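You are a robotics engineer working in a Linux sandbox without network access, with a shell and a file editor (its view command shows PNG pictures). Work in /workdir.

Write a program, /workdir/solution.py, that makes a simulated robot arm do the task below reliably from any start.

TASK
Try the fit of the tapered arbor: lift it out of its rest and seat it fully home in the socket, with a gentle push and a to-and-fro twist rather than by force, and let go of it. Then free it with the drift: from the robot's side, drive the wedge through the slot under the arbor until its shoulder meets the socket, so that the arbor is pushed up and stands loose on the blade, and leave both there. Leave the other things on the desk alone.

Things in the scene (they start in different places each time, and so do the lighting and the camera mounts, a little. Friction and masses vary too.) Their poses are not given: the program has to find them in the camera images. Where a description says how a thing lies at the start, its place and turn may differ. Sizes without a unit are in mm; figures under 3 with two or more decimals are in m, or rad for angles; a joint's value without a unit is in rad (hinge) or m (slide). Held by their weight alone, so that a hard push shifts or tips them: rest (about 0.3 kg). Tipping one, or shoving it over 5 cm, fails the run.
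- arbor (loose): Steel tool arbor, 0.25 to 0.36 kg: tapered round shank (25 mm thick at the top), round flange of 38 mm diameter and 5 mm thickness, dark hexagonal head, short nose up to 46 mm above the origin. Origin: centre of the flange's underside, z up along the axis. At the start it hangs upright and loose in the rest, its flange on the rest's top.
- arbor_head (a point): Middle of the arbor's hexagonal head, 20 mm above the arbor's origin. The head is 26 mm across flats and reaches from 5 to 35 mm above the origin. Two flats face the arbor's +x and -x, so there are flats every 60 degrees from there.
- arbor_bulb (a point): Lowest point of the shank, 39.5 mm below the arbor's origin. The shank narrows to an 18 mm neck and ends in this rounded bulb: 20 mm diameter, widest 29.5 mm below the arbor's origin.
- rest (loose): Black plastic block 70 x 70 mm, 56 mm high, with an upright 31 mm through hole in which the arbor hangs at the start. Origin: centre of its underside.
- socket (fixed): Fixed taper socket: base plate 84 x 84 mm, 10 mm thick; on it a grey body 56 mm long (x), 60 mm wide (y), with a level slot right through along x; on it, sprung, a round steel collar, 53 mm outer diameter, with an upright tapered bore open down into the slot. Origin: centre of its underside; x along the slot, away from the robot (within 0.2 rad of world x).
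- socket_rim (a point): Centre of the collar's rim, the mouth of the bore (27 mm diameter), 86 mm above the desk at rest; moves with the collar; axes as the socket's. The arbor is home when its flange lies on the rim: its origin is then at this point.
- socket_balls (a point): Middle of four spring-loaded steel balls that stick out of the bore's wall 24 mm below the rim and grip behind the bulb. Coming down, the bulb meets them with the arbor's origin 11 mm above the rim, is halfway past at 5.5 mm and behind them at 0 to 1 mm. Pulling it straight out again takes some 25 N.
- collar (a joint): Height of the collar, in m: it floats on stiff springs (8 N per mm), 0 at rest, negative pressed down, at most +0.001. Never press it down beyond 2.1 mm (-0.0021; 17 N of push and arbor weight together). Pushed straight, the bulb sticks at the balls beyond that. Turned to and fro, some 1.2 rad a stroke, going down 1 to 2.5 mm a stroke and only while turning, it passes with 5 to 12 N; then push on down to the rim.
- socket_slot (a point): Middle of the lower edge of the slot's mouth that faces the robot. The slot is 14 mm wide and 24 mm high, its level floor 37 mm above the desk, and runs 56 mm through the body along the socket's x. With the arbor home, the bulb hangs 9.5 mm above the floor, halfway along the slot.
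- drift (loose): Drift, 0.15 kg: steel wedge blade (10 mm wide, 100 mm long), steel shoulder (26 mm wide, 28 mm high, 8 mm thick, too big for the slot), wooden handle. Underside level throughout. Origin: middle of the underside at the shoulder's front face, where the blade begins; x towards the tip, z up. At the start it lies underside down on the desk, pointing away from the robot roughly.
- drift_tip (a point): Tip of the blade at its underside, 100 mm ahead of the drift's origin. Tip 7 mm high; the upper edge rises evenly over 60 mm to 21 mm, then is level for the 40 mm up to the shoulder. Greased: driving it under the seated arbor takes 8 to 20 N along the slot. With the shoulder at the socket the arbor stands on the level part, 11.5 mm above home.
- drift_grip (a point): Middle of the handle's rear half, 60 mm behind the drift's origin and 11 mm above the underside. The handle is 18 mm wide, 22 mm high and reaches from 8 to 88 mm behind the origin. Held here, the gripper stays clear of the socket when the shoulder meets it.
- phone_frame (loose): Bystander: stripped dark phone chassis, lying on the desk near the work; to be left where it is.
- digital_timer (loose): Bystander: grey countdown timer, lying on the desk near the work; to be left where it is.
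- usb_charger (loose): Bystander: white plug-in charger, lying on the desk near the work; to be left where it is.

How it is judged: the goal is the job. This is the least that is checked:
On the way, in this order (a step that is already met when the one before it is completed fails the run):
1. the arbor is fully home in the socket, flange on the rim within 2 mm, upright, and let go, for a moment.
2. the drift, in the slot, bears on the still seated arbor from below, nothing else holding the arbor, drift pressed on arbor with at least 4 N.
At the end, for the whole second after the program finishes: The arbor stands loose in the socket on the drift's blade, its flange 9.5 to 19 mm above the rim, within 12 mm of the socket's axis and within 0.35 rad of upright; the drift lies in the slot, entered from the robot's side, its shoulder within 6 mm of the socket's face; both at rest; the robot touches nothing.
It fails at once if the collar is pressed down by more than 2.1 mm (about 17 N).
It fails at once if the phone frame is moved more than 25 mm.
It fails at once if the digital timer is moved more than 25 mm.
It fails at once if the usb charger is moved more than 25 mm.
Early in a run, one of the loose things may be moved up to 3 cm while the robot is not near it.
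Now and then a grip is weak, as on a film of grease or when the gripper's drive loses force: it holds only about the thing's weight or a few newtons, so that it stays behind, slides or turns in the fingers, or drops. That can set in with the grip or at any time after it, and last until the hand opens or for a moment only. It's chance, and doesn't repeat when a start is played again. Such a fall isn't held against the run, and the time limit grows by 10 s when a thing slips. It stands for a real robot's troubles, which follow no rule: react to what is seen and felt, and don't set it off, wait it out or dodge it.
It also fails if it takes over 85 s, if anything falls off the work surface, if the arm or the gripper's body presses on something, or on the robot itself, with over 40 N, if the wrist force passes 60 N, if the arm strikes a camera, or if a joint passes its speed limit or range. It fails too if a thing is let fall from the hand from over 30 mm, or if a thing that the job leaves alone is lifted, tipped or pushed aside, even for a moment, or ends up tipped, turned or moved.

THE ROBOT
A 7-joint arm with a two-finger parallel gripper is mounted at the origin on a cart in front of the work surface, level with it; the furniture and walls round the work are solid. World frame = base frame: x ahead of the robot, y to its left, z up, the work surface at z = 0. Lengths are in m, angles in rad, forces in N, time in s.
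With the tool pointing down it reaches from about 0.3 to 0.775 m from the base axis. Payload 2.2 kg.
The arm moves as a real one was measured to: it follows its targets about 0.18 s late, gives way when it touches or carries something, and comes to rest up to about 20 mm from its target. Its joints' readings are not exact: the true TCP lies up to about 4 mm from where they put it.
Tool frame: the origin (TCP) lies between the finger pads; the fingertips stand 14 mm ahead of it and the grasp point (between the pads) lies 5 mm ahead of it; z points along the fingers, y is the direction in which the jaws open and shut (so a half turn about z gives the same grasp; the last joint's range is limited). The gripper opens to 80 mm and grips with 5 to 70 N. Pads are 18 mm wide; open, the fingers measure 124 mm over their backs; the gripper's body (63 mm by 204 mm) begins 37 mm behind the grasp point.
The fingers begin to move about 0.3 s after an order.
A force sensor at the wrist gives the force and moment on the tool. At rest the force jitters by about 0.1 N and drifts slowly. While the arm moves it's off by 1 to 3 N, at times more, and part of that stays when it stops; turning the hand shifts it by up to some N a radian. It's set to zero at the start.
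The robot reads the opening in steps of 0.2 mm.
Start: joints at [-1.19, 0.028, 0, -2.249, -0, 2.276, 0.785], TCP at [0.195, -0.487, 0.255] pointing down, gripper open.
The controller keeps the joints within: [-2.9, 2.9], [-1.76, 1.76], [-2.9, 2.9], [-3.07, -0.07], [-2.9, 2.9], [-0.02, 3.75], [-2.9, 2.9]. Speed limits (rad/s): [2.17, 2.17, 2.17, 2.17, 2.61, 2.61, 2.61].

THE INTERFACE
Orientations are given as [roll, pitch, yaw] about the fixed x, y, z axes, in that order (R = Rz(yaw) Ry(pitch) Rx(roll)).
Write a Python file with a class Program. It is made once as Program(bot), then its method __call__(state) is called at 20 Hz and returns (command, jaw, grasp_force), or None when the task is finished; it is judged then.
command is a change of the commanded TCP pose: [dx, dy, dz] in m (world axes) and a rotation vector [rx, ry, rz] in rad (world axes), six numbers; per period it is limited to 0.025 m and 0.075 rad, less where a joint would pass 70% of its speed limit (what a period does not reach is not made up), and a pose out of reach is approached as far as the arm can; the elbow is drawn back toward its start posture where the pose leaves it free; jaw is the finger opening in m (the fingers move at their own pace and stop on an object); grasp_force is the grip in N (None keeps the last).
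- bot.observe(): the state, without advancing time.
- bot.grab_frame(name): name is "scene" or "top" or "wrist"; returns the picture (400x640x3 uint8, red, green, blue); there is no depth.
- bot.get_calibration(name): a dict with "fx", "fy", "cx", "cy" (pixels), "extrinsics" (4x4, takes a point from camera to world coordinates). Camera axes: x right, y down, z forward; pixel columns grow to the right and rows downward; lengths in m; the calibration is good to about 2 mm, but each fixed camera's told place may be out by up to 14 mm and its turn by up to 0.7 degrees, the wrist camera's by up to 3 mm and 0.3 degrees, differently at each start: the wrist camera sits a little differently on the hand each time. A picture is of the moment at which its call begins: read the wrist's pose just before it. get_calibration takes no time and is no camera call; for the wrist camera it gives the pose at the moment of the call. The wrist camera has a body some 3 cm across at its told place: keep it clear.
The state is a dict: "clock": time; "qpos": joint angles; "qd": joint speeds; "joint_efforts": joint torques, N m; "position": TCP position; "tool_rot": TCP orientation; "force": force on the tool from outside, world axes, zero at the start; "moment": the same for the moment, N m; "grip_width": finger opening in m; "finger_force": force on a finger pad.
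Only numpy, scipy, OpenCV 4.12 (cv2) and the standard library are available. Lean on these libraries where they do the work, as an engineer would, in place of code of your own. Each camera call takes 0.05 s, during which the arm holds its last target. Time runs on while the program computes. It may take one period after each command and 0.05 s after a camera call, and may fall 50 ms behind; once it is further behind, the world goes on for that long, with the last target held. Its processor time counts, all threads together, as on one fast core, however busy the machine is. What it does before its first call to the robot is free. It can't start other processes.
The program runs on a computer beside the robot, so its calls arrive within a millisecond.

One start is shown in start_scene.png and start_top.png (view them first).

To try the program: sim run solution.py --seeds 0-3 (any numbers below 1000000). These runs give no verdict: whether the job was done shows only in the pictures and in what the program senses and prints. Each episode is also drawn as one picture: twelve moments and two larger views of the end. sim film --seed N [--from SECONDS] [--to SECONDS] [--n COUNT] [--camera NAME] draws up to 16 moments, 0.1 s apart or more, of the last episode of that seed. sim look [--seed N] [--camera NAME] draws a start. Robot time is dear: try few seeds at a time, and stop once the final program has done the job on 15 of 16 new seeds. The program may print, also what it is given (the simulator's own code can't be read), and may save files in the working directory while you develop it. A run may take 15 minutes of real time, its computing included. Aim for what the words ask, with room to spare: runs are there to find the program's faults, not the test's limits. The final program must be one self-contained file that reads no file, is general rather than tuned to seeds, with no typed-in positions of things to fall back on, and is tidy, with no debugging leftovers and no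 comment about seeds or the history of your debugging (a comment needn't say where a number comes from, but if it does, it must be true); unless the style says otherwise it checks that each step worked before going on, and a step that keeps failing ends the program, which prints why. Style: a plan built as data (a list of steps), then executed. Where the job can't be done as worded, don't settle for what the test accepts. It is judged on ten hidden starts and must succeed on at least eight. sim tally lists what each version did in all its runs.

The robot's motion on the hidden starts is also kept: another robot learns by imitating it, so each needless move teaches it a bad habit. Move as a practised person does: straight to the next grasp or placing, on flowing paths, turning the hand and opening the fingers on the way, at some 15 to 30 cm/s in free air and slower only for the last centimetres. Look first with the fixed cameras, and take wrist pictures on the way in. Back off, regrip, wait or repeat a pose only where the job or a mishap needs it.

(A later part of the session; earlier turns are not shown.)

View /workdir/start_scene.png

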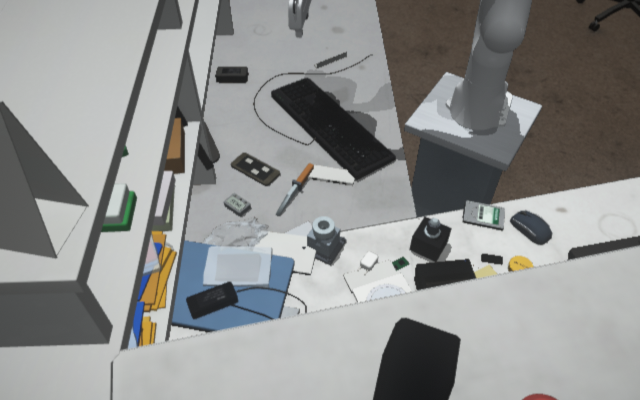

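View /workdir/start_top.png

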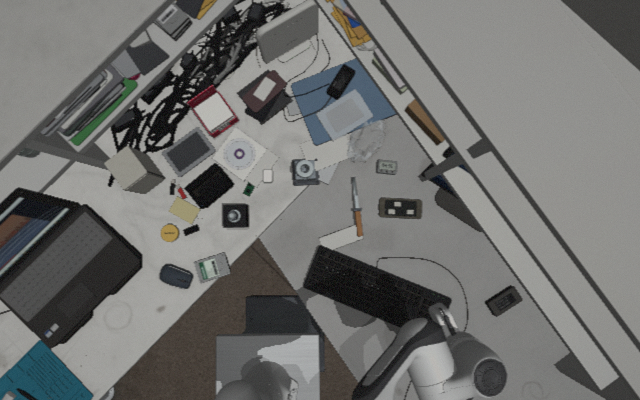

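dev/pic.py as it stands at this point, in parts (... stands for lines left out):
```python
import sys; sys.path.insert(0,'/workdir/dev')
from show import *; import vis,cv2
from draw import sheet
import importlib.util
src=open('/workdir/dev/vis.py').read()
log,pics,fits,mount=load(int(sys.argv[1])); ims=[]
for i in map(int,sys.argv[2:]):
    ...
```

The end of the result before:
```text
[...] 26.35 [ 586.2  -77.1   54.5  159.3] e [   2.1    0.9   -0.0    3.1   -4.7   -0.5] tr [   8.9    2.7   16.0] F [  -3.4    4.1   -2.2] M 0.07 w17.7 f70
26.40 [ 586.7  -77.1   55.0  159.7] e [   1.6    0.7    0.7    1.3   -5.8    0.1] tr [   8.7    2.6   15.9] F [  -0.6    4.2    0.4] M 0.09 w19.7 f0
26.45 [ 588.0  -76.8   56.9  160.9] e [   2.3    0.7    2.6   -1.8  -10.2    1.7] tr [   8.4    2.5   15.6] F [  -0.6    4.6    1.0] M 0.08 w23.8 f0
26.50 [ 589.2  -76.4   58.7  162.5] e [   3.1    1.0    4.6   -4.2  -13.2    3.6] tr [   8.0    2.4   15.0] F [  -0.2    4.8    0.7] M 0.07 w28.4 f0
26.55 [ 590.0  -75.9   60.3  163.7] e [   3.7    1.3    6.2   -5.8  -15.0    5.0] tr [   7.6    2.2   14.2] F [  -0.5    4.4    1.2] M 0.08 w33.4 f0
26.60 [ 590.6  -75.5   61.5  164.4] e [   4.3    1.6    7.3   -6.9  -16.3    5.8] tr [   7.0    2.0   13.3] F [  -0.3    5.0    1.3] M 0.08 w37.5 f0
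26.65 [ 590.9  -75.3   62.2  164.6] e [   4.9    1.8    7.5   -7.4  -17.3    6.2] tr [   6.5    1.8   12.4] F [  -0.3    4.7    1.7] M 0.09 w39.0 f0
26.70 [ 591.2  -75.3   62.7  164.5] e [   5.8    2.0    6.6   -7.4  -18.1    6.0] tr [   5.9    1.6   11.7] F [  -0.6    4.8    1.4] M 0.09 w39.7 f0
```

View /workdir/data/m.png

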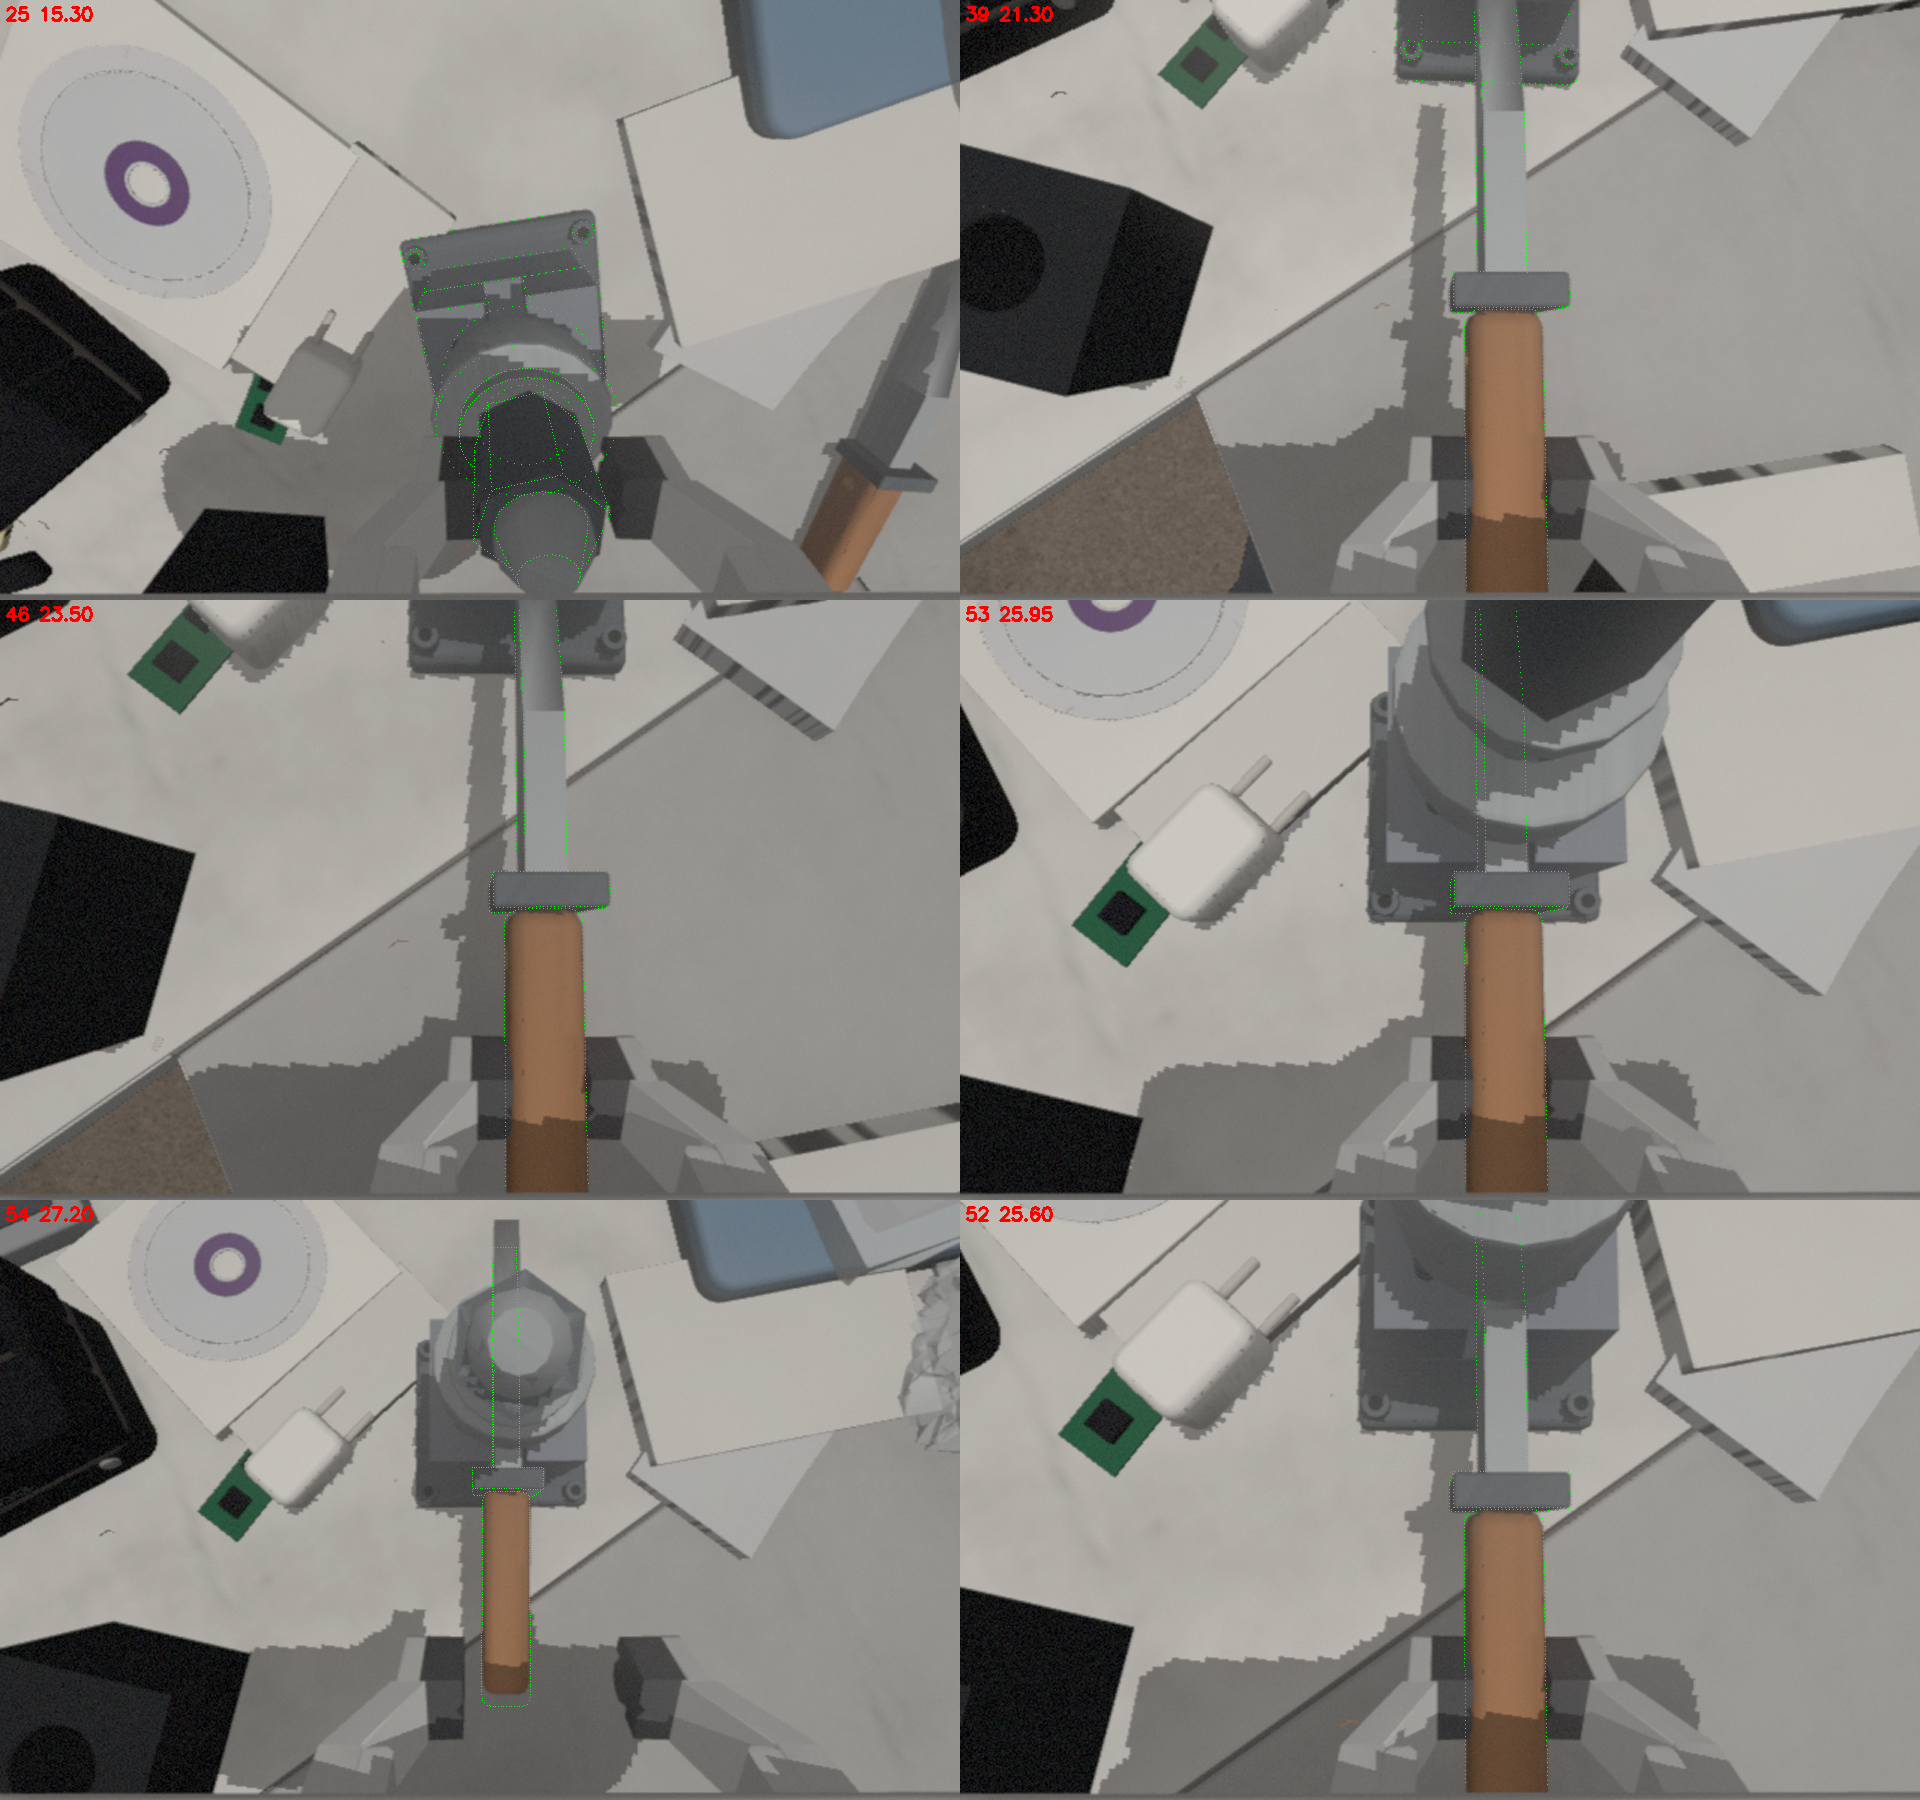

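```bash
cd /workdir; cat > dev/fr.py <<'E'
import sys; sys.path.insert(0,'dev')
from show import *; from ik import *
np.set_printoptions(formatter={'float':lambda x:'%7.3f'%x})
log=load(-1)[0]
print([(round(l['clock'],2),round(l['finger_force']),round(l['grip_width']*1e3,1)) for l in log if 6.5<l['clock']<7.2 or 19<l['clock']<19.9])
t=np.array([l['clock'] for l in log]);X=np.array([l['hand'] for l in log]);C=np.array([l['cmd'] for l in log]);Q=np.array([l['qpos'] for l in log]);QD=np.array([l['qd'] for l in log])
QDD=np.gradient(QD,t,axis=0)
Js=np.array([fk(q)[1] for q in Q])
S=np.zeros_like(Q)
for k in range(1,len(t)):
    d=Q[k]-Q[k-1]; S[k]=S[k-1]+(np.sign(d)-S[k-1])*(1-np.exp(-abs(d)/.002))
free=(t<5)|((t>5.9)&(t<8.6))|((t>15.6)&(t<18.9))|((t>19.9)&(t<24.5))
hold=((t>5.5)&(t<9))*3.+((t>19.5))*1.5
Kq=np.diag([40,30,50,25,35,25,10.]);Kx=np.diag([750,750,750,15,15,15.])
for name in ('joint','droid','droid400'):
 for dl in (.04,.07,.1):
  Cd=np.array([np.interp(t-dl,t,C[:,a]) for a in range(6)]).T
  A=[];b=[]
  for k in np.flatnonzero(free):
    J=Js[k]; Cm=np.eye(7)/50 if name=='joint' else np.linalg.inv(Kq+J.T@(Kx if name=='droid' else np.diag([400,400,400,15,15,15.]))@J)
    e=np.r_[Cd[k,:3]-X[k,:3],Rotation.from_matrix(matrix(Cd[k])[:3,:3]@matrix(X[k])[:3,:3].T).as_rotvec()]
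    W=np.diag([1,1,1,.2,.2,.2])
    A.append(W@np.c_[J@Cm*S[k],J*QD[k],J*QDD[k],J@Cm@J[2]*hold[k],np.eye(6)]); b.append(W@e)
  A=np.vstack(A);b=np.concatenate(b); x=np.linalg.lstsq(A,b,rcond=None)[0]
  x0=np.linalg.lstsq(A[:,7:],b,rcond=None)[0]
  print(name,dl,'res',(b-A@x).reshape(-1,6).std(0)*1e3,'nofric',(b-A[:,7:]@x0).reshape(-1,6).std(0)*1e3);print('   f',x[:7],'\n   v',x[7:14],'\n   a',x[14:21],x[21:])
E
python3 dev/fr.py
```

```text
[(6.55, 70, 25.7), (6.65, 70, 25.7), (6.7, 70, 25.7), (6.75, 70, 25.7), (6.8, 70, 25.7), (6.85, 70, 25.7), (6.95, 25, 25.9), (7.0, 70, 25.7), (7.05, 70, 25.7), (7.1, 70, 25.7), (7.15, 70, 25.7), (19.05, 70, 17.7), (19.1, 70, 17.7), (19.15, 70, 17.7), (19.2, 28, 17.9), (19.25, 23, 17.9), (19.3, 23, 17.9), (19.35, 23, 17.9), (19.4, 23, 17.9), (19.45, 23, 17.9), (19.5, 23, 17.9), (19.6, 23, 17.9), (19.65, 70, 17.7), (19.7, 70, 17.7), (19.75, 70, 17.7), (19.8, 70, 17.7)]
joint 0.04 res [  5.187   3.067   4.913   2.156   1.991   2.317] nofric [  5.356   3.185   4.905   2.221   1.992   2.592]
   f [ -0.002   0.055   0.075   0.132  -0.002   0.362   0.313] 
   v [  0.178   0.250   0.179   0.244   0.262   0.255   0.222] 
   a [  0.014   0.020   0.012   0.018   0.008   0.008   0.012] [  0.179   0.001   0.001   0.002   0.001   0.004   0.001]
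joint 0.07 res [  4.797   2.505   4.476   2.040   1.887   2.114] nofric [  4.985   2.642   4.471   2.148   1.921   2.437]
   f [  0.005   0.072   0.069   0.133   0.025   0.388   0.369] 
   v [  0.151   0.225   0.152   0.219   0.231   0.228   0.194] 
   a [  0.011   0.016   0.009   0.014   0.004   0.005   0.008] [  0.176   0.001   0.001   0.002   0.001   0.004   0.001]
joint 0.1 res [  4.523   2.185   4.155   1.953   1.815   1.993] nofric [  4.730   2.338   4.157   2.108   1.884   2.372]
   f [  0.012   0.088   0.064   0.134   0.053   0.415   0.424] 
   v [  0.123   0.200   0.124   0.194   0.200   0.200   0.165] 
   a [  0.008   0.013   0.006   0.010   0.001   0.001   0.004] [  0.173   0.001   0.001   0.002   0.001   0.004   0.000]
droid 0.04 res [  4.309   2.895   4.323   1.950   1.633   2.495] nofric [  5.362   3.209   4.994   2.211   1.964   2.598]
   f [  0.741   1.448   0.122   1.369   0.141   0.087   0.200] 
   v [  0.176   0.209   0.182   0.218   0.248   0.223   0.219] 
   a [  0.015   0.022   0.012   0.019   0.009   0.012   0.012] [  1.649   0.001  -0.000   0.003   0.000  -0.002  -0.000]
droid 0.07 res [  3.771   2.320   3.810   1.811   1.519   2.277] nofric [  4.982   2.663   4.563   2.133   1.894   2.442]
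   f [  0.790   1.486   0.170   1.351   0.184   0.130   0.229] 
   v [  0.148   0.185   0.154   0.192   0.217   0.196   0.190] 
   a [  0.011   0.018   0.009   0.015   0.005   0.009   0.008] [  1.607   0.001  -0.000   0.003   0.000  -0.002  -0.000]
droid 0.1 res [  3.356   2.020   3.414   1.699   1.440   2.138] nofric [  4.718   2.354   4.247   2.088   1.858   2.375]
   f [  0.833   1.522   0.213   1.335   0.223   0.172   0.255] 
   v [  0.120   0.160   0.126   0.166   0.188   0.169   0.162] 
   a [  0.008   0.015   0.006   0.012   0.001   0.005   0.005] [  1.563   0.001  -0.000   0.003   0.001  -0.002  -0.000]
droid400 0.04 res [  4.372   2.830   4.272   1.992   1.599   2.521] nofric [  5.355   3.205   4.976   2.215   1.964   2.594]
   f [  0.405   1.062   0.228   1.075   0.187   0.057   0.217] 
   v [  0.175   0.209   0.181   0.216   0.247   0.232   0.218] 
   a [  0.015   0.022   0.012   0.019   0.009   0.012   0.012] [  1.077   0.001   0.000   0.002  -0.000  -0.001  -0.000]
droid400 0.07 res [  3.841   2.262   3.759   1.858   1.466   2.302] nofric [  4.978   2.659   4.544   2.138   1.894   2.438]
   f [  0.430   1.092   0.231   1.066   0.231   0.103   0.241] 
   v [  0.147   0.184   0.153   0.190   0.216   0.204   0.189] 
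   a [  0.012   0.018   0.009   0.016   0.005   0.009   0.008] [  1.041   0.001   0.000   0.003  -0.000  -0.000  -0.000]
droid400 0.1 res [  3.434   1.975   3.366   1.755   1.367   2.162] nofric [  4.717   2.351   4.228   2.094   1.859   2.372]
   f [  0.450   1.119   0.233   1.057   0.272   0.149   0.264] 
   v [  0.120   0.159   0.125   0.164   0.186   0.176   0.161] 
   a [  0.008   0.015   0.006   0.012   0.001   0.006   0.005] [  1.004   0.001   0.000   0.003  -0.000  -0.000  -0.000]
```

```bash
cd /workdir; cat > dev/fr2.py <<'E'
exec(open('dev/fr.py').read().split("Kq=")[0].replace("print([","(["))
from scipy.ndimage import gaussian_filter1d as gf
T=np.arange(0,t[-1],.01); ip=lambda A:np.array([np.interp(T,t,a) for a in A.reshape(len(t),-1).T]).T.reshape((len(T),)+A.shape[1:])
Xf,Jf,Sf,Qf,fr,hf=ip(X),ip(Js),ip(S),ip(Q),ip(free*1.)>.99,ip(hold); Qd=np.gradient(Qf,.01,axis=0); Qdd=np.gradient(Qd,.01,axis=0)
P=np.linalg.pinv(Jf)
for dl in (.03,.06,.09,.12):
    Cd=C[np.clip(np.searchsorted(t,T-dl,'right')-1,0,None)]
    b=gf(Cd-Xf,8,axis=0)[:,:3]; V=np.einsum('kij,kj->ki',Jf,Qd)[:,:3]; Ac=np.gradient(V,.01,axis=0)
    A=np.concatenate([P.transpose(0,2,1)[:,:3]*Sf[:,None],V[...,None],Ac[...,None],(hf[:,None]*[0,0,1])[...,None],np.tile(np.eye(3),(len(T),1,1))],2)
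    A=gf(A,8,axis=0)[fr].reshape(-1,13); b=b[fr].ravel()
    for cols in (list(range(13)),[0,1,3]+list(range(7,13)),list(range(7,13))):
        x=np.linalg.lstsq(A[:,cols],b,rcond=None)[0]; print(dl,(b-A[:,cols]@x).reshape(-1,3).std(0)*1e3,x*1e3)
E
python3 dev/fr2.py
```

```text
0.03 [  3.989   1.961   3.304] [  0.074   1.224   0.505   1.064   0.298  -0.284   0.243 177.991  21.243   1.998   1.870   0.500   2.185]
0.03 [  3.993   2.085   3.377] [  0.289   1.289   1.076 179.391  21.200   1.833   1.890   0.005   2.647]
0.03 [  6.628   2.681   3.620] [196.520  19.332   1.663   3.475   0.365   1.741]
0.06 [  3.718   1.803   3.080] [  0.139   1.284   0.381   1.125   0.270  -0.267   0.256 150.473  17.184   1.967   1.667   0.338   2.334]
0.06 [  3.719   1.895   3.147] [  0.305   1.338   1.128 151.682  17.150   1.815   1.686  -0.111   2.802]
0.06 [  6.653   2.497   3.502] [169.570  15.203   1.637   3.344   0.268   1.858]
0.09 [  3.431   1.788   2.917] [  0.195   1.340   0.262   1.179   0.251  -0.255   0.232 122.301  13.490   1.933   1.465   0.206   2.479]
0.09 [  3.436   1.835   2.980] [  0.309   1.386   1.177 123.204  13.473   1.791   1.495  -0.177   2.943]
0.09 [  6.651   2.488   3.446] [141.769  11.465   1.609   3.216   0.210   1.966]
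0.12 [  3.194   1.791   2.803] [  0.231   1.377   0.166   1.226   0.243  -0.244   0.188  93.123  10.022   1.899   1.310   0.107   2.622]
0.12 [  3.204   1.804   2.863] [  0.301   1.419   1.219  93.709  10.020   1.766   1.356  -0.208   3.067]
0.12 [  6.632   2.526   3.436] [112.759   7.986   1.584   3.121   0.175   2.070]
```

```bash
cd /workdir; python3 - <<'E'
s=open('solution.py').read()
a=s.index("# ---------------------------------------------------------------- motion")
s=s[:a]+'''# ---------------------------------------------------------------- motion

PERIOD = 0.05
FAST, BRISK, EASY, SLOW = 0.27, 0.21, 0.12, 0.06
TCP_TO_HAND = matrix(pose(z=0.005, roll=np.pi))
# Each joint's frame in the one before it, at joint angle zero.
LINKS = [matrix(link) for link in (
    pose(z=0.333), pose(roll=-np.pi / 2), pose(y=-0.316, roll=np.pi / 2), pose(x=0.0825, roll=np.pi / 2),
    pose(x=-0.0825, y=0.384, roll=-np.pi / 2), pose(roll=np.pi / 2), pose(x=0.088, roll=np.pi / 2))]
JOINT_STEP = 0.62 * PERIOD * np.array([2.17, 2.17, 2.17, 2.17, 2.61, 2.61, 2.61])
JOINT_FRICTION = np.array([0.15, 0.72, 0, 0.63, 0, 0, 0])
STIFFNESS = 550.0
SMOOTHING = np.convolve(np.ones(6), np.ones(4)) / 24
ARM_LAG = np.array([0, 0, 0, 0.2, 0.8])
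GAIN = np.array([0.25, 0.25, 0.25, 0.25, 0.25, 0.1])
TRIM_RATE = 2.5
TRIM_LIMIT = np.array([0.06, 0.05, 0.04, 0.2, 0.2, 0.2])


def hand_of(state):
    return pose_of(matrix(np.r_[state["position"], state["tool_rot"]]) @ TCP_TO_HAND)


def jacobian(angles, point):
    frame, columns = np.eye(4), []
    for link, angle in zip(LINKS, angles):
        frame = frame @ link @ matrix(pose(yaw=angle))
        columns.append(np.r_[np.cross(frame[:3, 2], point - frame[:3, 3]), frame[:3, 2]])
    return np.array(columns).T


def motion(start, end):
    """The shift and the rotation vector from one 4x4 pose to another."""
    return np.r_[end[:3, 3] - start[:3, 3], Rotation.from_matrix(end[:3, :3] @ start[:3, :3].T).as_rotvec()]


class Arm:
    """Makes the hand follow `aim` on a smoothed path, making up for the arm's friction and softness."""

    def __init__(self, state):
        self.sense(state)
        self.aim = self.hand.copy()
        self.aims = np.tile(self.hand, (len(SMOOTHING), 1))
        self.path = np.tile(self.hand, (len(ARM_LAG), 1))
        self.commanded = matrix(self.hand) @ np.linalg.inv(TCP_TO_HAND)
        self.trim = np.zeros(6)
        self.sliding = np.zeros(7)  # the way each joint was last sent, -1..1
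        self.focus = np.zeros(3)  # the point in the hand's frame whose place matters
        self.brace = np.zeros(3)  # the force on the hand to make up for
        self.give = np.zeros(3)  # how far off the path the hand may be, in answer to contact
        self.pressing = False  # while set, the hand's place is left to press() and to the contact
        self.mark_free()
        self.jaw, self.grip = 0.08, 70.0

    def sense(self, state):
        self.clock = state["clock"]
        self.hand = hand_of(state)
        self.force = np.array(state["force"])
        self.width, self.squeeze = state["grip_width"], state["finger_force"]
        self.to_joints = np.linalg.pinv(jacobian(state["qpos"], state["position"]))

    def mark_free(self):
        """Note the force and the trim just before contact."""
        self.free_force, self.free_trim = self.force, self.trim.copy()

    def load(self):
        return self.force - self.free_force

    def head_for(self, goal, speed, turn_rate=0.9):
        """Move the aim one period towards the goal; True once it is there."""
        way = goal - self.aim
        periods = max(np.linalg.norm(way[:3]) / speed, np.linalg.norm(way[3:]) / turn_rate) / PERIOD
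        self.aim = self.aim + way / max(periods, 1)
        return periods <= 1

    def miss(self, goal):
        """The change of pose from the hand to the goal, its shift taken at the focus."""
        return np.r_[transform(matrix(goal), self.focus) - transform(matrix(self.hand), self.focus),
                     goal[3:] - self.hand[3:]]

    def press(self, more):
        """Work towards pressing down by so many newtons more."""
        self.pressing = True
        self.trim[2] -= 2.4 * MM * PERIOD * more

    def ease_off(self):
        """Stay in this place and take the push off."""
        self.aim[:3] = self.aims[:, :3] = self.path[:, :3] = self.hand[:3]
        self.trim[:3] = self.free_trim[:3]
        self.sliding, self.brace, self.focus = np.zeros(7), np.zeros(3), np.zeros(3)

    def command(self, periods):
        """The next command, so many periods after the last one."""
        before = SMOOTHING @ self.aims
        surge = (before - SMOOTHING @ np.vstack([self.aims[1:], self.aims[-1:]]))[:3]
        self.aims = np.vstack([self.aim, self.aims[:-1]])
        self.path = np.vstack([SMOOTHING @ self.aims] + [self.path[0]] * (periods - 1) + [self.path])[:len(ARM_LAG)]
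        error = self.miss(ARM_LAG @ self.path)
        if self.pressing:
            error[:3] = 0
        else:
            error[:3] += self.give
            turns = self.to_joints @ motion(matrix(before), matrix(self.path[0]))
            self.sliding += (np.sign(turns) - self.sliding) * (1 - np.exp(-np.abs(turns) / 0.003))
        self.give, self.pressing = np.zeros(3), False
        pace = (self.path[2] - self.path[4]) / (2 * PERIOD)
        calm = 1 / (1 + np.r_[[pace[:3] @ pace[:3] / 0.15 ** 2] * 3, (pace[3:] / 0.3) ** 2])
        self.trim = np.clip(self.trim + calm * TRIM_RATE * PERIOD * min(periods, 2) * error, -TRIM_LIMIT, TRIM_LIMIT)
        friction = (self.to_joints.T @ (JOINT_FRICTION * self.sliding))[:3]
        target = self.path[0] + GAIN * error + self.trim + pose(*(friction - self.brace) / STIFFNESS)
        step = motion(self.commanded, matrix(target) @ np.linalg.inv(TCP_TO_HAND))
        # What the controller would cut off is lost, so stay inside its limits and catch up later.
        step /= max(1, np.linalg.norm(step[:3]) / 0.02, np.linalg.norm(step[3:]) / 0.074,
                    np.max(np.abs(self.to_joints @ step) / JOINT_STEP))
        self.commanded[:3, 3] += step[:3]
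        self.commanded[:3, :3] = Rotation.from_rotvec(step[3:]).as_matrix() @ self.commanded[:3, :3]
        return step, self.jaw, self.grip


# ---------------------------------------------------------------- the job

ARBOR_WEIGHT, DRIFT_WEIGHT = 3.0, 1.5
ARBOR_GRASP = pose(z=0.020)
# Leaning back keeps the wrist camera clear of the arbor when the drift is driven home.
DRIFT_GRASP = pose(x=-0.050, z=0.016, pitch=-0.40)
ARBOR_IN_HAND = pose(0.002, 0.0005, 0.004, 0.001, 0.002, 0.03)
DRIFT_IN_HAND = pose(0.004, 0.001, 0.002, 0.002, 0.04, 0.01)
TWIST, TWIST_RATE, DESCENT_PER_STROKE = 0.74, 1.38, 2.3 * MM
WEDGED = 0.030  # from this far in, the arbor holds the drift in the slot


class Setback(Exception):
    """A step's check failed."""


@dataclass(frozen=True)
class Step:
    name: str
    act: Callable  # a generator that yields once per period and raises Setback if its check fails
    recover: Callable = None  # what to do after a setback
    resume: str = None  # the step to go on from after that; by default the same one
    skip_if: Callable = None
    tries: int = 4


class Program:
    def __init__(self, bot):
        self.bot = bot
        self.arm = Arm(bot.observe())
        self.mount = np.eye(4)  # correction to the wrist camera's told pose
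        self.socket = self.rest = self.arbor = self.drift = None  # poses as last seen
        self.socket_from_top = None
        self.held = self.grasped = None  # pose in the hand of what it holds: now, and when taken
        self.slot_misses = 0
        self.watcher = None
        self.seen = False  # whether the watcher has found what it looks for
        self.last_picture = -np.inf
        self.steps = self.execute(PLAN)

    def __call__(self, state):
        periods = max(round((state["clock"] - self.arm.clock) / PERIOD), 1)
        self.arm.sense(state)
        if next(self.steps, "finished") == "finished":
            return None
        return self.arm.command(periods)

    def execute(self, plan):
        names, setbacks, at = [step.name for step in plan], Counter(), 0
        while at < len(plan):
            step = plan[at]
            try:
                if not (step.skip_if and step.skip_if(self)):
                    yield from self.perform(step.act)
                    print(f"{self.arm.clock:5.1f} s  done: {step.name}")
                at += 1
            except Setback as why:
                setbacks[step.name] += 1
                print(f"{self.arm.clock:5.1f} s  setback in '{step.name}': {why}")
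                if setbacks[step.name] >= step.tries:
                    print(f"Giving up: '{step.name}' failed {step.tries} times.")
                    return
                try:
                    if step.recover:
                        yield from self.perform(step.recover)
                except Setback as why:
                    print(f"Giving up while recovering: {why}.")
                    return
                at = names.index(step.resume or step.name)

    def perform(self, act):
        """Run an action, and with it the camera watcher that it may start."""
        self.watcher = None
        for _ in act(self):
            if self.watcher:
                next(self.watcher)
            yield

    # ---- seeing

    def top_view(self):
        return View(self.bot.grab_frame("top"), self.bot.get_calibration("top"))

    def wrist_view(self):
        state, calibration = self.bot.observe(), self.bot.get_calibration("wrist")
        view = View(self.bot.grab_frame("wrist"), calibration)
        view.hand = hand_of(state)
        view.camera = view.camera @ self.mount
        for side, yaw in ((1, 0), (-1, np.pi)):
            view.hide_behind(FINGER, compose(view.hand, pose(y=side * state["grip_width"] / 2, yaw=yaw)))
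        self.last_picture = state["clock"]
        return view

    def in_sight(self, point, margin):
        c = self.bot.get_calibration("wrist")
        x, y, z = transform(np.linalg.inv(c["extrinsics"]), point[:3])
        return z > 0 and abs(x) * c["fx"] / z < c["cx"] - margin and abs(y) * c["fy"] / z < c["cy"] - margin

    def next_view(self, wanted=lambda: True, every=0.3):
        """Wait until a wrist picture is due and wanted, then take it."""
        yield
        while self.arm.clock < self.last_picture + every - PERIOD / 2 or not wanted():
            yield
        return self.wrist_view()

    def watch(self, watcher):
        self.watcher, self.seen = watcher, False

    def calibrate_mount(self):
        """Find how the wrist camera really sits on the hand, from where the finger pads appear."""
        view = self.wrist_view().from_hand()
        view.occluders = []
        pads, sigma = pad_borders(self.arm.width), pose(0.003, 0.003, 0.003, yaw=0.003)
        fit = best(view.fit(pads, view.search(pads, pose(z=z), 5 * MM, MM), sigma, count=160)
                   for z in (-2 * MM, 0, 2 * MM))
        if fit.support > 0.6:
            self.mount = self.mount @ np.linalg.inv(matrix(fit.pose) @ view.camera) @ view.camera

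    def see_held(self, view, shape, sigma, slips, enough):
        """Update the held thing's pose in the hand, trying the given slips if it is not where it was."""
        near = view.from_hand()
        fit = near.fit(shape, self.held, sigma, (8, 4, 2, 2))
        if fit.support < enough:
            fit = best([fit] + [near.fit(shape, slip(self.held), sigma, (10, 5, 3, 2), 300) for slip in slips])
        if fit.support > 0.7 * enough:
            self.held = fit.pose
        view.hide_behind(shape, compose(view.hand, self.held))
        return fit.support > 0.7 * enough

    def see_held_arbor(self, view):
        slips = [lambda held, z=z: held + pose(z=z * MM) for z in (-16, -11, -6, 5)]
        self.see_held(view, ARBOR, ARBOR_IN_HAND, slips, 0.36)

    def see_held_drift(self, view):
        slips = [lambda held, slip=slip: compose(slip, held) for slip in (pose(pitch=0.15), pose(pitch=0.3))]
        slips += [lambda held, x=x: compose(held, pose(x=x * MM)) for x in (-7, -14)]
        found = self.see_held(view, DRIFT, DRIFT_IN_HAND, slips, 0.58)
        if not found:
            raise Setback("the drift is not where the fingers took it")
        if self.drift_slipped():
            raise Setback("the drift slid or turned in the fingers")

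    def see_arbor(self, view, guess, reach):
        """Look for the arbor standing near the guess; its yaw is that of the flats nearest the guess's."""
        fit = view.locate(ARBOR, guess, reach, 1.5 * MM, np.arange(-4, 4) * np.pi / 24)
        fit.pose = level(fit.pose)
        fit.pose[5] = guess[5] + wrap(fit.pose[5] - guess[5], np.pi / 3)
        return fit

    def see_drift_from_top(self):
        fit = find_drift(self.top_view())
        if fit.support > 0.52:
            self.drift = fit.pose + pose(*(self.socket - self.socket_from_top)[:2])
        return fit.support > 0.52

    def watch_arbor(self):
        while True:
            view = yield from self.next_view(
                lambda: apart(self.arm.hand, self.arbor) < 0.26 and self.in_sight(self.arbor, 50))
            if not self.seen and apart(self.arm.hand, self.arbor) > 0.02 and not self.arbor_in_socket():
                fit = view.locate(REST, self.rest, 0.06, 4 * MM, (-0.3, 0, 0.3), count=360)
                if fit.support < 0.45:
                    continue
                self.rest = level(fit.pose)
                self.arbor[:3] = self.rest[:3] + (0, 0, REST_TOP)
                yield
            fit = self.see_arbor(view, self.arbor, 4.5 * MM)
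            if fit.support > 0.33:
                self.arbor, self.seen = fit.pose, True

    def watch_rim(self):
        while True:
            view = yield from self.next_view(lambda: self.in_sight(self.socket + pose(z=0.06), 60))
            self.see_held_arbor(view)
            if self.seen:
                fit = view.locate(SOCKET, self.socket, 4 * MM, 2 * MM)
            else:
                yield
                fit = view.locate(SOCKET, self.socket, 0.042, 3 * MM, (-0.05, 0.05))
            if fit.support > (0.28 if self.seen else 0.36):
                self.socket, self.seen = level(compose(fit.pose, pose(z=RIM))) - pose(z=RIM), True

    def watch_drift(self):
        while True:
            view = yield from self.next_view(
                lambda: apart(self.arm.hand, self.drift) < 0.16 and self.in_sight(self.drift, 70))
            if self.drift_in_slot():
                self.hide_socket(view)
            fit = view.locate(DRIFT, self.drift, (10 if self.seen else 20) * MM, 2 * MM, (-0.04, 0, 0.04))
            if fit.support < 0.5 and not self.seen and not self.drift_in_slot():
                yield
                fit = best([fit, view.fit(DRIFT, find_drift(view).pose, STANDING)])
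            if fit.support > 0.45:
                self.drift, self.seen = level(fit.pose), True

    def watch_slot(self):
        while True:
            view = yield from self.next_view()
            self.see_held_drift(view)
            self.arm.focus = transform(matrix(self.held), np.array([BLADE, 0, 0]))
            if self.in_sight(compose(self.socket, pose(x=-0.035, z=0.014)), 14):
                sigma = pose(0.002, 0.002, 0.001, yaw=0.004) if self.seen else pose(0.005, 0.005, 0.003, yaw=0.01)
                fit = view.locate(SOCKET, self.socket, (3 if self.seen else 9) * MM, 1.5 * MM, sigma=sigma, count=900)
                if fit.support > 0.3 and fit.points > 80:
                    self.socket, self.seen = level(fit.pose), True

    def hide_socket(self, view):
        view.hide_behind(SOCKET, self.socket)
        view.hide_behind(ARBOR, self.socket + pose(z=RIM + BALLS_MET / 2))

    # ---- where things are

    def holding(self):
        return self.held is not None

    def held_pose(self):
        return compose(self.arm.hand, self.held)

    def arbor_in_socket(self):
        return apart(self.arbor, self.socket) < 0.012

    def drift_in_slot(self):
        return self.drift[2] > SLOT_FLOOR / 2

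    def drift_slipped(self):
        moved = compose(inverse(self.grasped), self.held)
        return abs(moved[0]) > 6 * MM or abs(moved[4]) > 0.09

    def gap(self):
        """Height of the held arbor's flange above the rim."""
        return self.held_pose()[2] - self.socket[2] - RIM

    def hand_for_arbor(self, gap, yaw):
        """The hand's pose that puts the held arbor on the socket's axis."""
        return compose(pose(*self.socket[:2], self.socket[2] + RIM + gap, yaw=yaw), pose(*-self.held[:3]))

    def entered(self, drift):
        """How far the tip of a drift at this pose is past the slot's mouth."""
        return compose(inverse(self.socket), compose(drift, pose(x=BLADE)))[0] - SLOT_MOUTH

    def hand_for_drift(self, entered, aside=0.0, above=0.0):
        """The hand's pose that puts the held drift in line with the slot; after a miss it tries either side."""
        aside += (0, 0, 2.5 * MM, -2.5 * MM)[self.slot_misses % 4]
        drift = compose(self.socket, pose(SLOT_MOUTH + entered - BLADE, aside, SLOT_FLOOR + above))
        return compose(drift, inverse(self.held))

    # ---- moving

    def travel(self, *legs):
        """Pass through (goal, speed) legs without stopping; goals are functions, as pictures refine them."""
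        for goal, speed in legs:
            there = False
            while not there:
                self.check_clear()
                there = self.arm.head_for(goal(), speed)
                yield

    def arrive(self, goal, within):
        """Wait until the hand is within (along, across, up or down) mm of the goal, and turned as it is."""
        end = self.arm.clock + 2
        while self.arm.clock < end:
            miss = self.arm.miss(goal())
            shift = miss[:3] @ matrix(pose(yaw=goal()[5]))[:3, :3]
            if np.all(np.abs(shift) < np.array(within) * MM) and np.linalg.norm(miss[3:]) < 0.05:
                return
            yield from self.travel((goal, SLOW))

    def check_clear(self):
        if self.holding() and self.arm.width < 13 * MM:
            raise Setback("it slipped out of the fingers")
        if np.linalg.norm(self.arm.force) > 22:
            raise Setback("the hand bumped into something")

    def wait_to_see(self, thing):
        end = self.arm.clock + 2
        while not self.seen:
            if self.arm.clock > end:
                raise Setback(f"the wrist camera does not find the {thing}")
            yield

    def pause(self, seconds):
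        end = self.arm.clock + seconds
        while self.arm.clock < end:
            yield

    def close_on(self, thing, width):
        """Close the fingers on the thing at that pose, and note how it lies in the hand."""
        arm = self.arm
        arm.jaw, end = 0.0, arm.clock + 1.3
        while abs(arm.width - width) > 1.5 * MM or arm.squeeze < 0.7 * arm.grip:
            if arm.clock > end:
                raise Setback(f"the fingers closed to {arm.width / MM:.1f} mm with {arm.squeeze:.0f} N")
            yield
        self.held = self.grasped = compose(inverse(arm.hand), thing) * (1, 0, 1, 0, 1, 0)
        arm.mark_free()

    def let_go(self, width):
        arm = self.arm
        self.held, arm.focus, arm.brace = None, np.zeros(3), np.zeros(3)
        clear, end = min(arm.width + 8 * MM, width - MM), arm.clock + 1.2
        arm.jaw = width
        while arm.clock < end and arm.width < clear:
            yield

    # ---- the steps

    def survey(self):
        yield
        top = self.top_view()
        self.calibrate_mount()
        fits = {"socket": find_socket(top), "rest": find_rest(top), "drift": find_drift(top)}
        for name, fit in fits.items():
            if fit.support < 0.42:
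                raise Setback(f"the top camera does not find the {name}")
        self.socket, self.rest, self.drift = (fit.pose for fit in fits.values())
        self.socket_from_top = self.socket.copy()
        self.arbor = pose(*self.rest[:2], REST_TOP, yaw=-0.15)

    def grasp_arbor(self):
        arm = self.arm

        def grasp(above=0.0):
            return compose(self.arbor, ARBOR_GRASP) + pose(z=above)

        arm.jaw = 0.05
        self.watch(self.watch_arbor())
        if apart(arm.aim, self.arbor) > 0.012:
            yield from self.travel((lambda: grasp(0.065), FAST))
        yield from self.wait_to_see("arbor")
        if arm.aim[2] > grasp(0.015)[2]:
            yield from self.travel((lambda: grasp(0.015), EASY))
        yield from self.travel((grasp, SLOW))
        yield from self.arrive(grasp, (3, 3, 7))
        self.watcher = None
        yield from self.close_on(self.arbor, HEAD_WIDTH)

    def carry_arbor(self):
        arm, start = self.arm, self.arm.aim.copy()
        yaw = np.copysign(0.6, start[5])

        def over_socket(gap):
            return lambda: self.hand_for_arbor(gap, yaw)

        arm.brace = np.array([0, 0, -ARBOR_WEIGHT])
        yield from self.travel((lambda: start + pose(z=0.015), EASY), (lambda: start + pose(z=0.075), BRISK))
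        self.watch(self.watch_rim())
        yield from self.travel((over_socket(SHANK + 0.032), BRISK))
        yield from self.wait_to_see("socket")
        yield from self.travel((over_socket(SHANK + 0.005), SLOW))
        yield from self.arrive(over_socket(SHANK + 0.005), (3, 3, 20))
        arm.mark_free()
        end = arm.clock + 3
        while self.gap() > BALLS_MET + 9 * MM:
            self.check_clear()
            if arm.load()[2] > 6 or arm.clock > end:
                raise Setback("the bulb does not go into the bore")
            arm.head_for(self.hand_for_arbor(BALLS_MET + MM, yaw), 0.05)
            yield
        self.arbor = level(self.held_pose())

    def twist_home(self):
        """Turn to and fro under a light push that follows a slow descent, then push on down to the rim."""
        arm = self.arm
        yaw, height = arm.aim[5], min(self.gap(), BALLS_MET + MM)
        end_of_stroke = np.copysign(TWIST, -yaw)
        due, most, stroke_gap, stalls = height, 10.5, np.inf, 0
        pushes = deque([0.0], 2)

        def push_with(wanted, may_descend):
            pushes.append(arm.load()[2])
            more = wanted - max(pushes)
            arm.press(3 * more if more < -1 else more if may_descend else min(more, 0))

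        def watch_grip():
            while True:
                self.see_held_arbor((yield from self.next_view(lambda: abs(arm.hand[5]) > 0.55, 0.8)))
                if abs(self.held[2] + ARBOR_GRASP[2]) > 6 * MM or self.held[2] - lowest > 3 * MM:
                    raise Setback("the arbor slid in the fingers")

        lowest, centre = self.held[2], self.hand_for_arbor(height, 0)[2]
        if self.arbor_regripped:
            arm.brace = np.array([0, 0, -ARBOR_WEIGHT])
        self.watch(watch_grip())
        while self.gap() > 0.8 * MM:
            if abs(arm.width - HEAD_WIDTH) > 2 * MM:
                raise Setback("the arbor turned in the fingers")
            due -= DESCENT_PER_STROKE * TWIST_RATE * PERIOD / (2 * TWIST)
            due = np.clip(due, self.gap() - 3 * MM, self.gap() + 1.5 * MM)
            yaw += np.clip(end_of_stroke - yaw, -TWIST_RATE * PERIOD, TWIST_RATE * PERIOD)
            arm.aim = self.hand_for_arbor(0, yaw)
            arm.aim[2] = centre
            wanted = 7 + 1.6 * (self.gap() - due) / MM if self.gap() < BALLS_MET + 2 * MM else 2
            push_with(min(wanted, most), abs(arm.hand[5]) < 0.55 or self.gap() > BALLS_MET)
            if abs(yaw - end_of_stroke) < 1e-6:
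                end_of_stroke = -end_of_stroke
                if stroke_gap - self.gap() < 0.4 * MM:
                    if self.gap() < 3 * MM:
                        break
                    most, stalls = min(most + 1, 12.5), stalls + 1
                    if stalls > 4:
                        raise Setback(f"the arbor sticks {self.gap() / MM:.1f} mm above the rim")
                stroke_gap = self.gap()
            yield
        self.watcher, end = None, arm.clock + 2
        while (min(pushes) < 6 or abs(arm.hand[5] - yaw) > 0.15) and arm.clock < end:
            push_with(8, True)
            yield

    def release_arbor(self):
        arm = self.arm
        place = level(self.held_pose())
        arm.ease_off()
        arm.jaw = 0.044
        yield
        self.see_drift_from_top()
        yield from self.let_go(0.044)
        view = self.wrist_view()
        self.arbor = pose(*place[:3], yaw=view.hand[5])
        arbor = view.fit(ARBOR, self.arbor, pose(0.001, 0.001, 0.005, yaw=0.05), (8, 4, 2, 2))
        view.hide_behind(ARBOR, arbor.pose)
        socket = view.fit(SOCKET, self.socket, pose(0.001, 0.001, 0.002, yaw=0.01))
        gap = arbor.pose[2] - socket.pose[2] - RIM
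        if gap > 3 * MM:
            raise Setback(f"the flange stands {gap / MM:.1f} mm above the rim")

    def grasp_drift(self):
        arm, start = self.arm, self.arm.aim.copy()

        def grasp(above=0.0):
            return compose(self.drift, DRIFT_GRASP) + pose(z=above)

        def past_arbor():
            between = start + 0.35 * (grasp() - start)
            return pose(*between[:2], self.arbor[2] + 0.08, *between[3:])

        arm.jaw = 0.04
        if apart(arm.hand, self.arbor) < 0.02:
            yield from self.travel((lambda: start + pose(z=0.055), BRISK), (past_arbor, BRISK))
        self.watch(self.watch_drift())
        if apart(arm.aim, grasp()) > 0.035 or abs(arm.aim[5] - grasp()[5]) > 0.15:
            yield from self.travel((lambda: grasp(0.06), BRISK))
        yield from self.wait_to_see("drift")
        if arm.aim[2] > grasp(0.02)[2]:
            yield from self.travel((lambda: grasp(0.02), EASY))
        yield from self.travel((grasp, 0.05))
        yield from self.arrive(grasp, (5, 3, 5))
        self.watcher = None
        yield from self.close_on(self.drift, HANDLE_WIDTH)

    def carry_drift(self):
        arm, start = self.arm, self.arm.aim.copy()
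        tip = compose(inverse(self.socket), compose(self.held_pose(), pose(x=BLADE)))

        def mouth():
            return self.hand_for_drift(-0.007, above=0.005)

        arm.brace = np.array([0, 0, -DRIFT_WEIGHT])
        if tip[2] < SLOT_FLOOR / 2:
            yield from self.travel((lambda: start + pose(z=0.035), EASY))
        self.watch(self.watch_slot())
        if tip[0] > SLOT_MOUTH - 0.02 and abs(tip[1]) > 0.06:
            yield from self.travel((lambda: self.hand_for_drift(-0.022, np.copysign(0.06, tip[1]), 0.04), BRISK))
        yield from self.travel((lambda: self.hand_for_drift(-0.016, 0, 0.042), 0.16), (mouth, 0.07))
        yield from self.arrive(mouth, (6, 1.2, 4))
        arm.mark_free()

    def drive_drift(self):
        arm = self.arm
        along = matrix(self.socket)[:3, 0]
        due, end = self.entered(compose(arm.aim, self.held)), arm.clock + 10
        start, braced = due, 0.0

        def watch_grip():
            while True:
                view = yield from self.next_view(every=0.35)
                self.hide_socket(view)
                self.see_held_drift(view)

        self.watch(watch_grip())
        while True:
            push, entered = -arm.load() @ along, self.entered(self.held_pose())
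            if entered > BLADE - 4 * MM and push > 8:
                return
            if arm.width < 13 * MM:
                raise Setback("it slipped out of the fingers")
            if entered < 0.008 and push > 6:
                self.slot_misses += 1
                raise Setback("the tip missed the slot")
            if push > 38 or arm.clock > end:
                raise Setback(f"the drift sticks {entered / MM:.0f} mm into the slot")
            speed = np.interp(due, (0.008, 0.02, 0.04, 0.05), (0.035, 0.055, 0.055, 0.04))
            due = min(due + speed * PERIOD, entered + 0.025, BLADE + 8 * MM)
            arm.aim = self.hand_for_drift(due, above=np.interp(due, (0.01, 0.026), (0.005, 0)))
            if entered > 0.008:
                braced += 0.5 * (0.7 * max(push, 0) - braced)
                arm.focus, arm.brace = np.zeros(3), -braced * along
                arm.give = 0.8 * MM * (arm.load() + push * along)
            yield

    def release_drift(self):
        arm = self.arm
        self.drift = level(self.held_pose())
        arm.ease_off()
        yield from self.let_go(0.04)
        away = compose(arm.aim, pose(z=0.06))
        yield from self.travel((lambda: away, BRISK))
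        yield from self.arrive(lambda: away, (12, 12, 12))
        view = self.wrist_view()
        self.hide_socket(view)
        fit = view.locate(DRIFT, self.drift, 0.012, 1.5 * MM)
        if fit.support > 0.45 and self.entered(fit.pose) < BLADE - 5 * MM:
            self.drift = level(fit.pose)
            raise Setback("the shoulder stands off the socket")

    arbor_regripped = False


PLAN = [
    Step("look over the desk", Program.survey),
    Step("grasp the arbor", Program.grasp_arbor, tries=1),
    Step("carry the arbor into the bore", Program.carry_arbor, tries=1),
    Step("twist the arbor home", Program.twist_home, tries=1),
    Step("let go of the arbor", Program.release_arbor, tries=1),
    Step("grasp the drift", Program.grasp_drift, tries=1),
    Step("bring the drift's tip to the slot", Program.carry_drift, tries=1),
    Step("drive the drift through", Program.drive_drift, tries=1),
    Step("let go of the drift", Program.release_drift, tries=1),
]
'''
s=s.replace('''        surge = (before - SMOOTHING @ np.vstack([self.aims[1:], self.aims[-1:]]))[:3]
''','')
s=s.replace('''    def project(self, points):''','''    def hide_behind(self, shape, at):
        """Leave out of later fits what this shape covers."""
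        self.occluders.append((shape, matrix(at)))

    def project(self, points):''')
open('solution.py','w').write(s)
E
cat > dev/sumry.py <<'E'
import sys; sys.path.insert(0,'/workdir/dev')
from show import *
for k in range(-int(sys.argv[1]),0):
    log,pics,fits,m=load(k); t=np.array([l['clock'] for l in log]); f=np.array([l['finger_force'] for l in log]); w=np.array([l['grip_width'] for l in log]); jaw=np.array([l['jaw'] for l in log])
    on=False; ev=[]
    for i in range(1,len(t)):
        if jaw[i]>0: on=False
        elif not on and f[i]>8: on=True; t0=t[i]
        weak=on and f[i]<60 and t[i]>t0+.06
        if weak:
            if ev and ev[-1][3]==i-1: ev[-1][1]=t[i]; ev[-1][3]=i
            else: ev.append([t[i],t[i],f[i],i,t0])
    Q=np.array([l['qpos'] for l in log])
    print(k,'T %.1f'%t[-1],'q4min %.2f q6max %.2f'%(Q[:,3].min(),Q[:,5].max()),'weak:',['%.2f-%.2f f%.0f (grip %.2f)'%(e[0],e[1],e[2],e[4]) for e in ev])
E
sh dev/run.sh 2-5; python3 dev/sumry.py 6
```

```text
seed 2: ran (27.55 s, 0.1 s of it while the program computed)
  peaks (forces smoothed over 0.04 s; joint_speed as a share of its limit): {'wrist_N': 14.54, 'joint_speed': 0.49}
  printed:
    /workdir/data/run_1799216074200.pkl
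      0.1 s  done: look over the desk
      4.8 s  done: grasp the arbor
      8.8 s  done: carry the arbor into the bore
     14.7 s  done: twist the arbor home
     15.2 s  done: let go of the arbor
     18.7 s  done: grasp the drift
     21.6 s  done: bring the drift's tip to the slot
     25.1 s  done: drive the drift through
     26.2 s  done: let go of the drift
seed 3: ran (33.96 s, 0.11 s of it while the program computed)
  peaks (forces smoothed over 0.04 s; joint_speed as a share of its limit): {'wrist_N': 17.28, 'joint_speed': 0.6}
  printed:
    /workdir/data/run_1799216074204.pkl
      0.1 s  done: look over the desk
      4.8 s  done: grasp the arbor
      8.9 s  done: carry the arbor into the bore
     21.5 s  done: twist the arbor home
     22.0 s  done: let go of the arbor
     25.5 s  done: grasp the drift
     28.1 s  done: bring the drift's tip to the slot
     31.5 s  done: drive the drift through
     32.6 s  done: let go of the drift
seed 4: ran (19.75 s, 0.1 s of it while the program computed)
  peaks (forces smoothed over 0.04 s; joint_speed as a share of its limit): {'wrist_N': 6.46, 'joint_speed': 0.49}
  printed:
    /workdir/data/run_1799216074198.pkl
      0.1 s  done: look over the desk
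      4.9 s  done: grasp the arbor
      9.4 s  done: carry the arbor into the bore
     18.4 s  setback in 'twist the arbor home': the arbor sticks 18.9 mm above the rim
    Giving up: 'twist the arbor home' failed 1 times.
seed 5: ran (29.32 s, 0.12 s of it while the program computed)
  peaks (forces smoothed over 0.04 s; joint_speed as a share of its limit): {'wrist_N': 15.14, 'joint_speed': 0.58}
  printed:
    /workdir/data/run_1799216074249.pkl
      0.1 s  done: look over the desk
      5.1 s  done: grasp the arbor
      8.6 s  done: carry the arbor into the bore
     15.2 s  done: twist the arbor home
     15.7 s  done: let go of the arbor
     19.7 s  done: grasp the drift
     23.3 s  done: bring the drift's tip to the slot
     26.8 s  done: drive the drift through
     28.0 s  done: let go of the drift
seed 2 drawn, picture: /workdir/pics/film_10_2.png
seed 3 drawn, picture: /workdir/pics/film_10_3.png
seed 4 drawn, picture: /workdir/pics/film_10_4.png
seed 5 drawn, picture: /workdir/pics/film_10_5.png
4 run
-6 T 26.5 q4min -2.73 q6max 3.53 weak: []
-5 T 27.2 q4min -2.74 q6max 3.44 weak: ['6.95-6.95 f25 (grip 5.05)', '19.20-19.60 f28 (grip 19.00)']
-4 T 18.4 q4min -2.77 q6max 2.71 weak: []
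-3 T 26.2 q4min -2.75 q6max 3.52 weak: []
-2 T 32.6 q4min -2.70 q6max 3.40 weak: []
-1 T 28.0 q4min -2.76 q6max 3.44 weak: []
```

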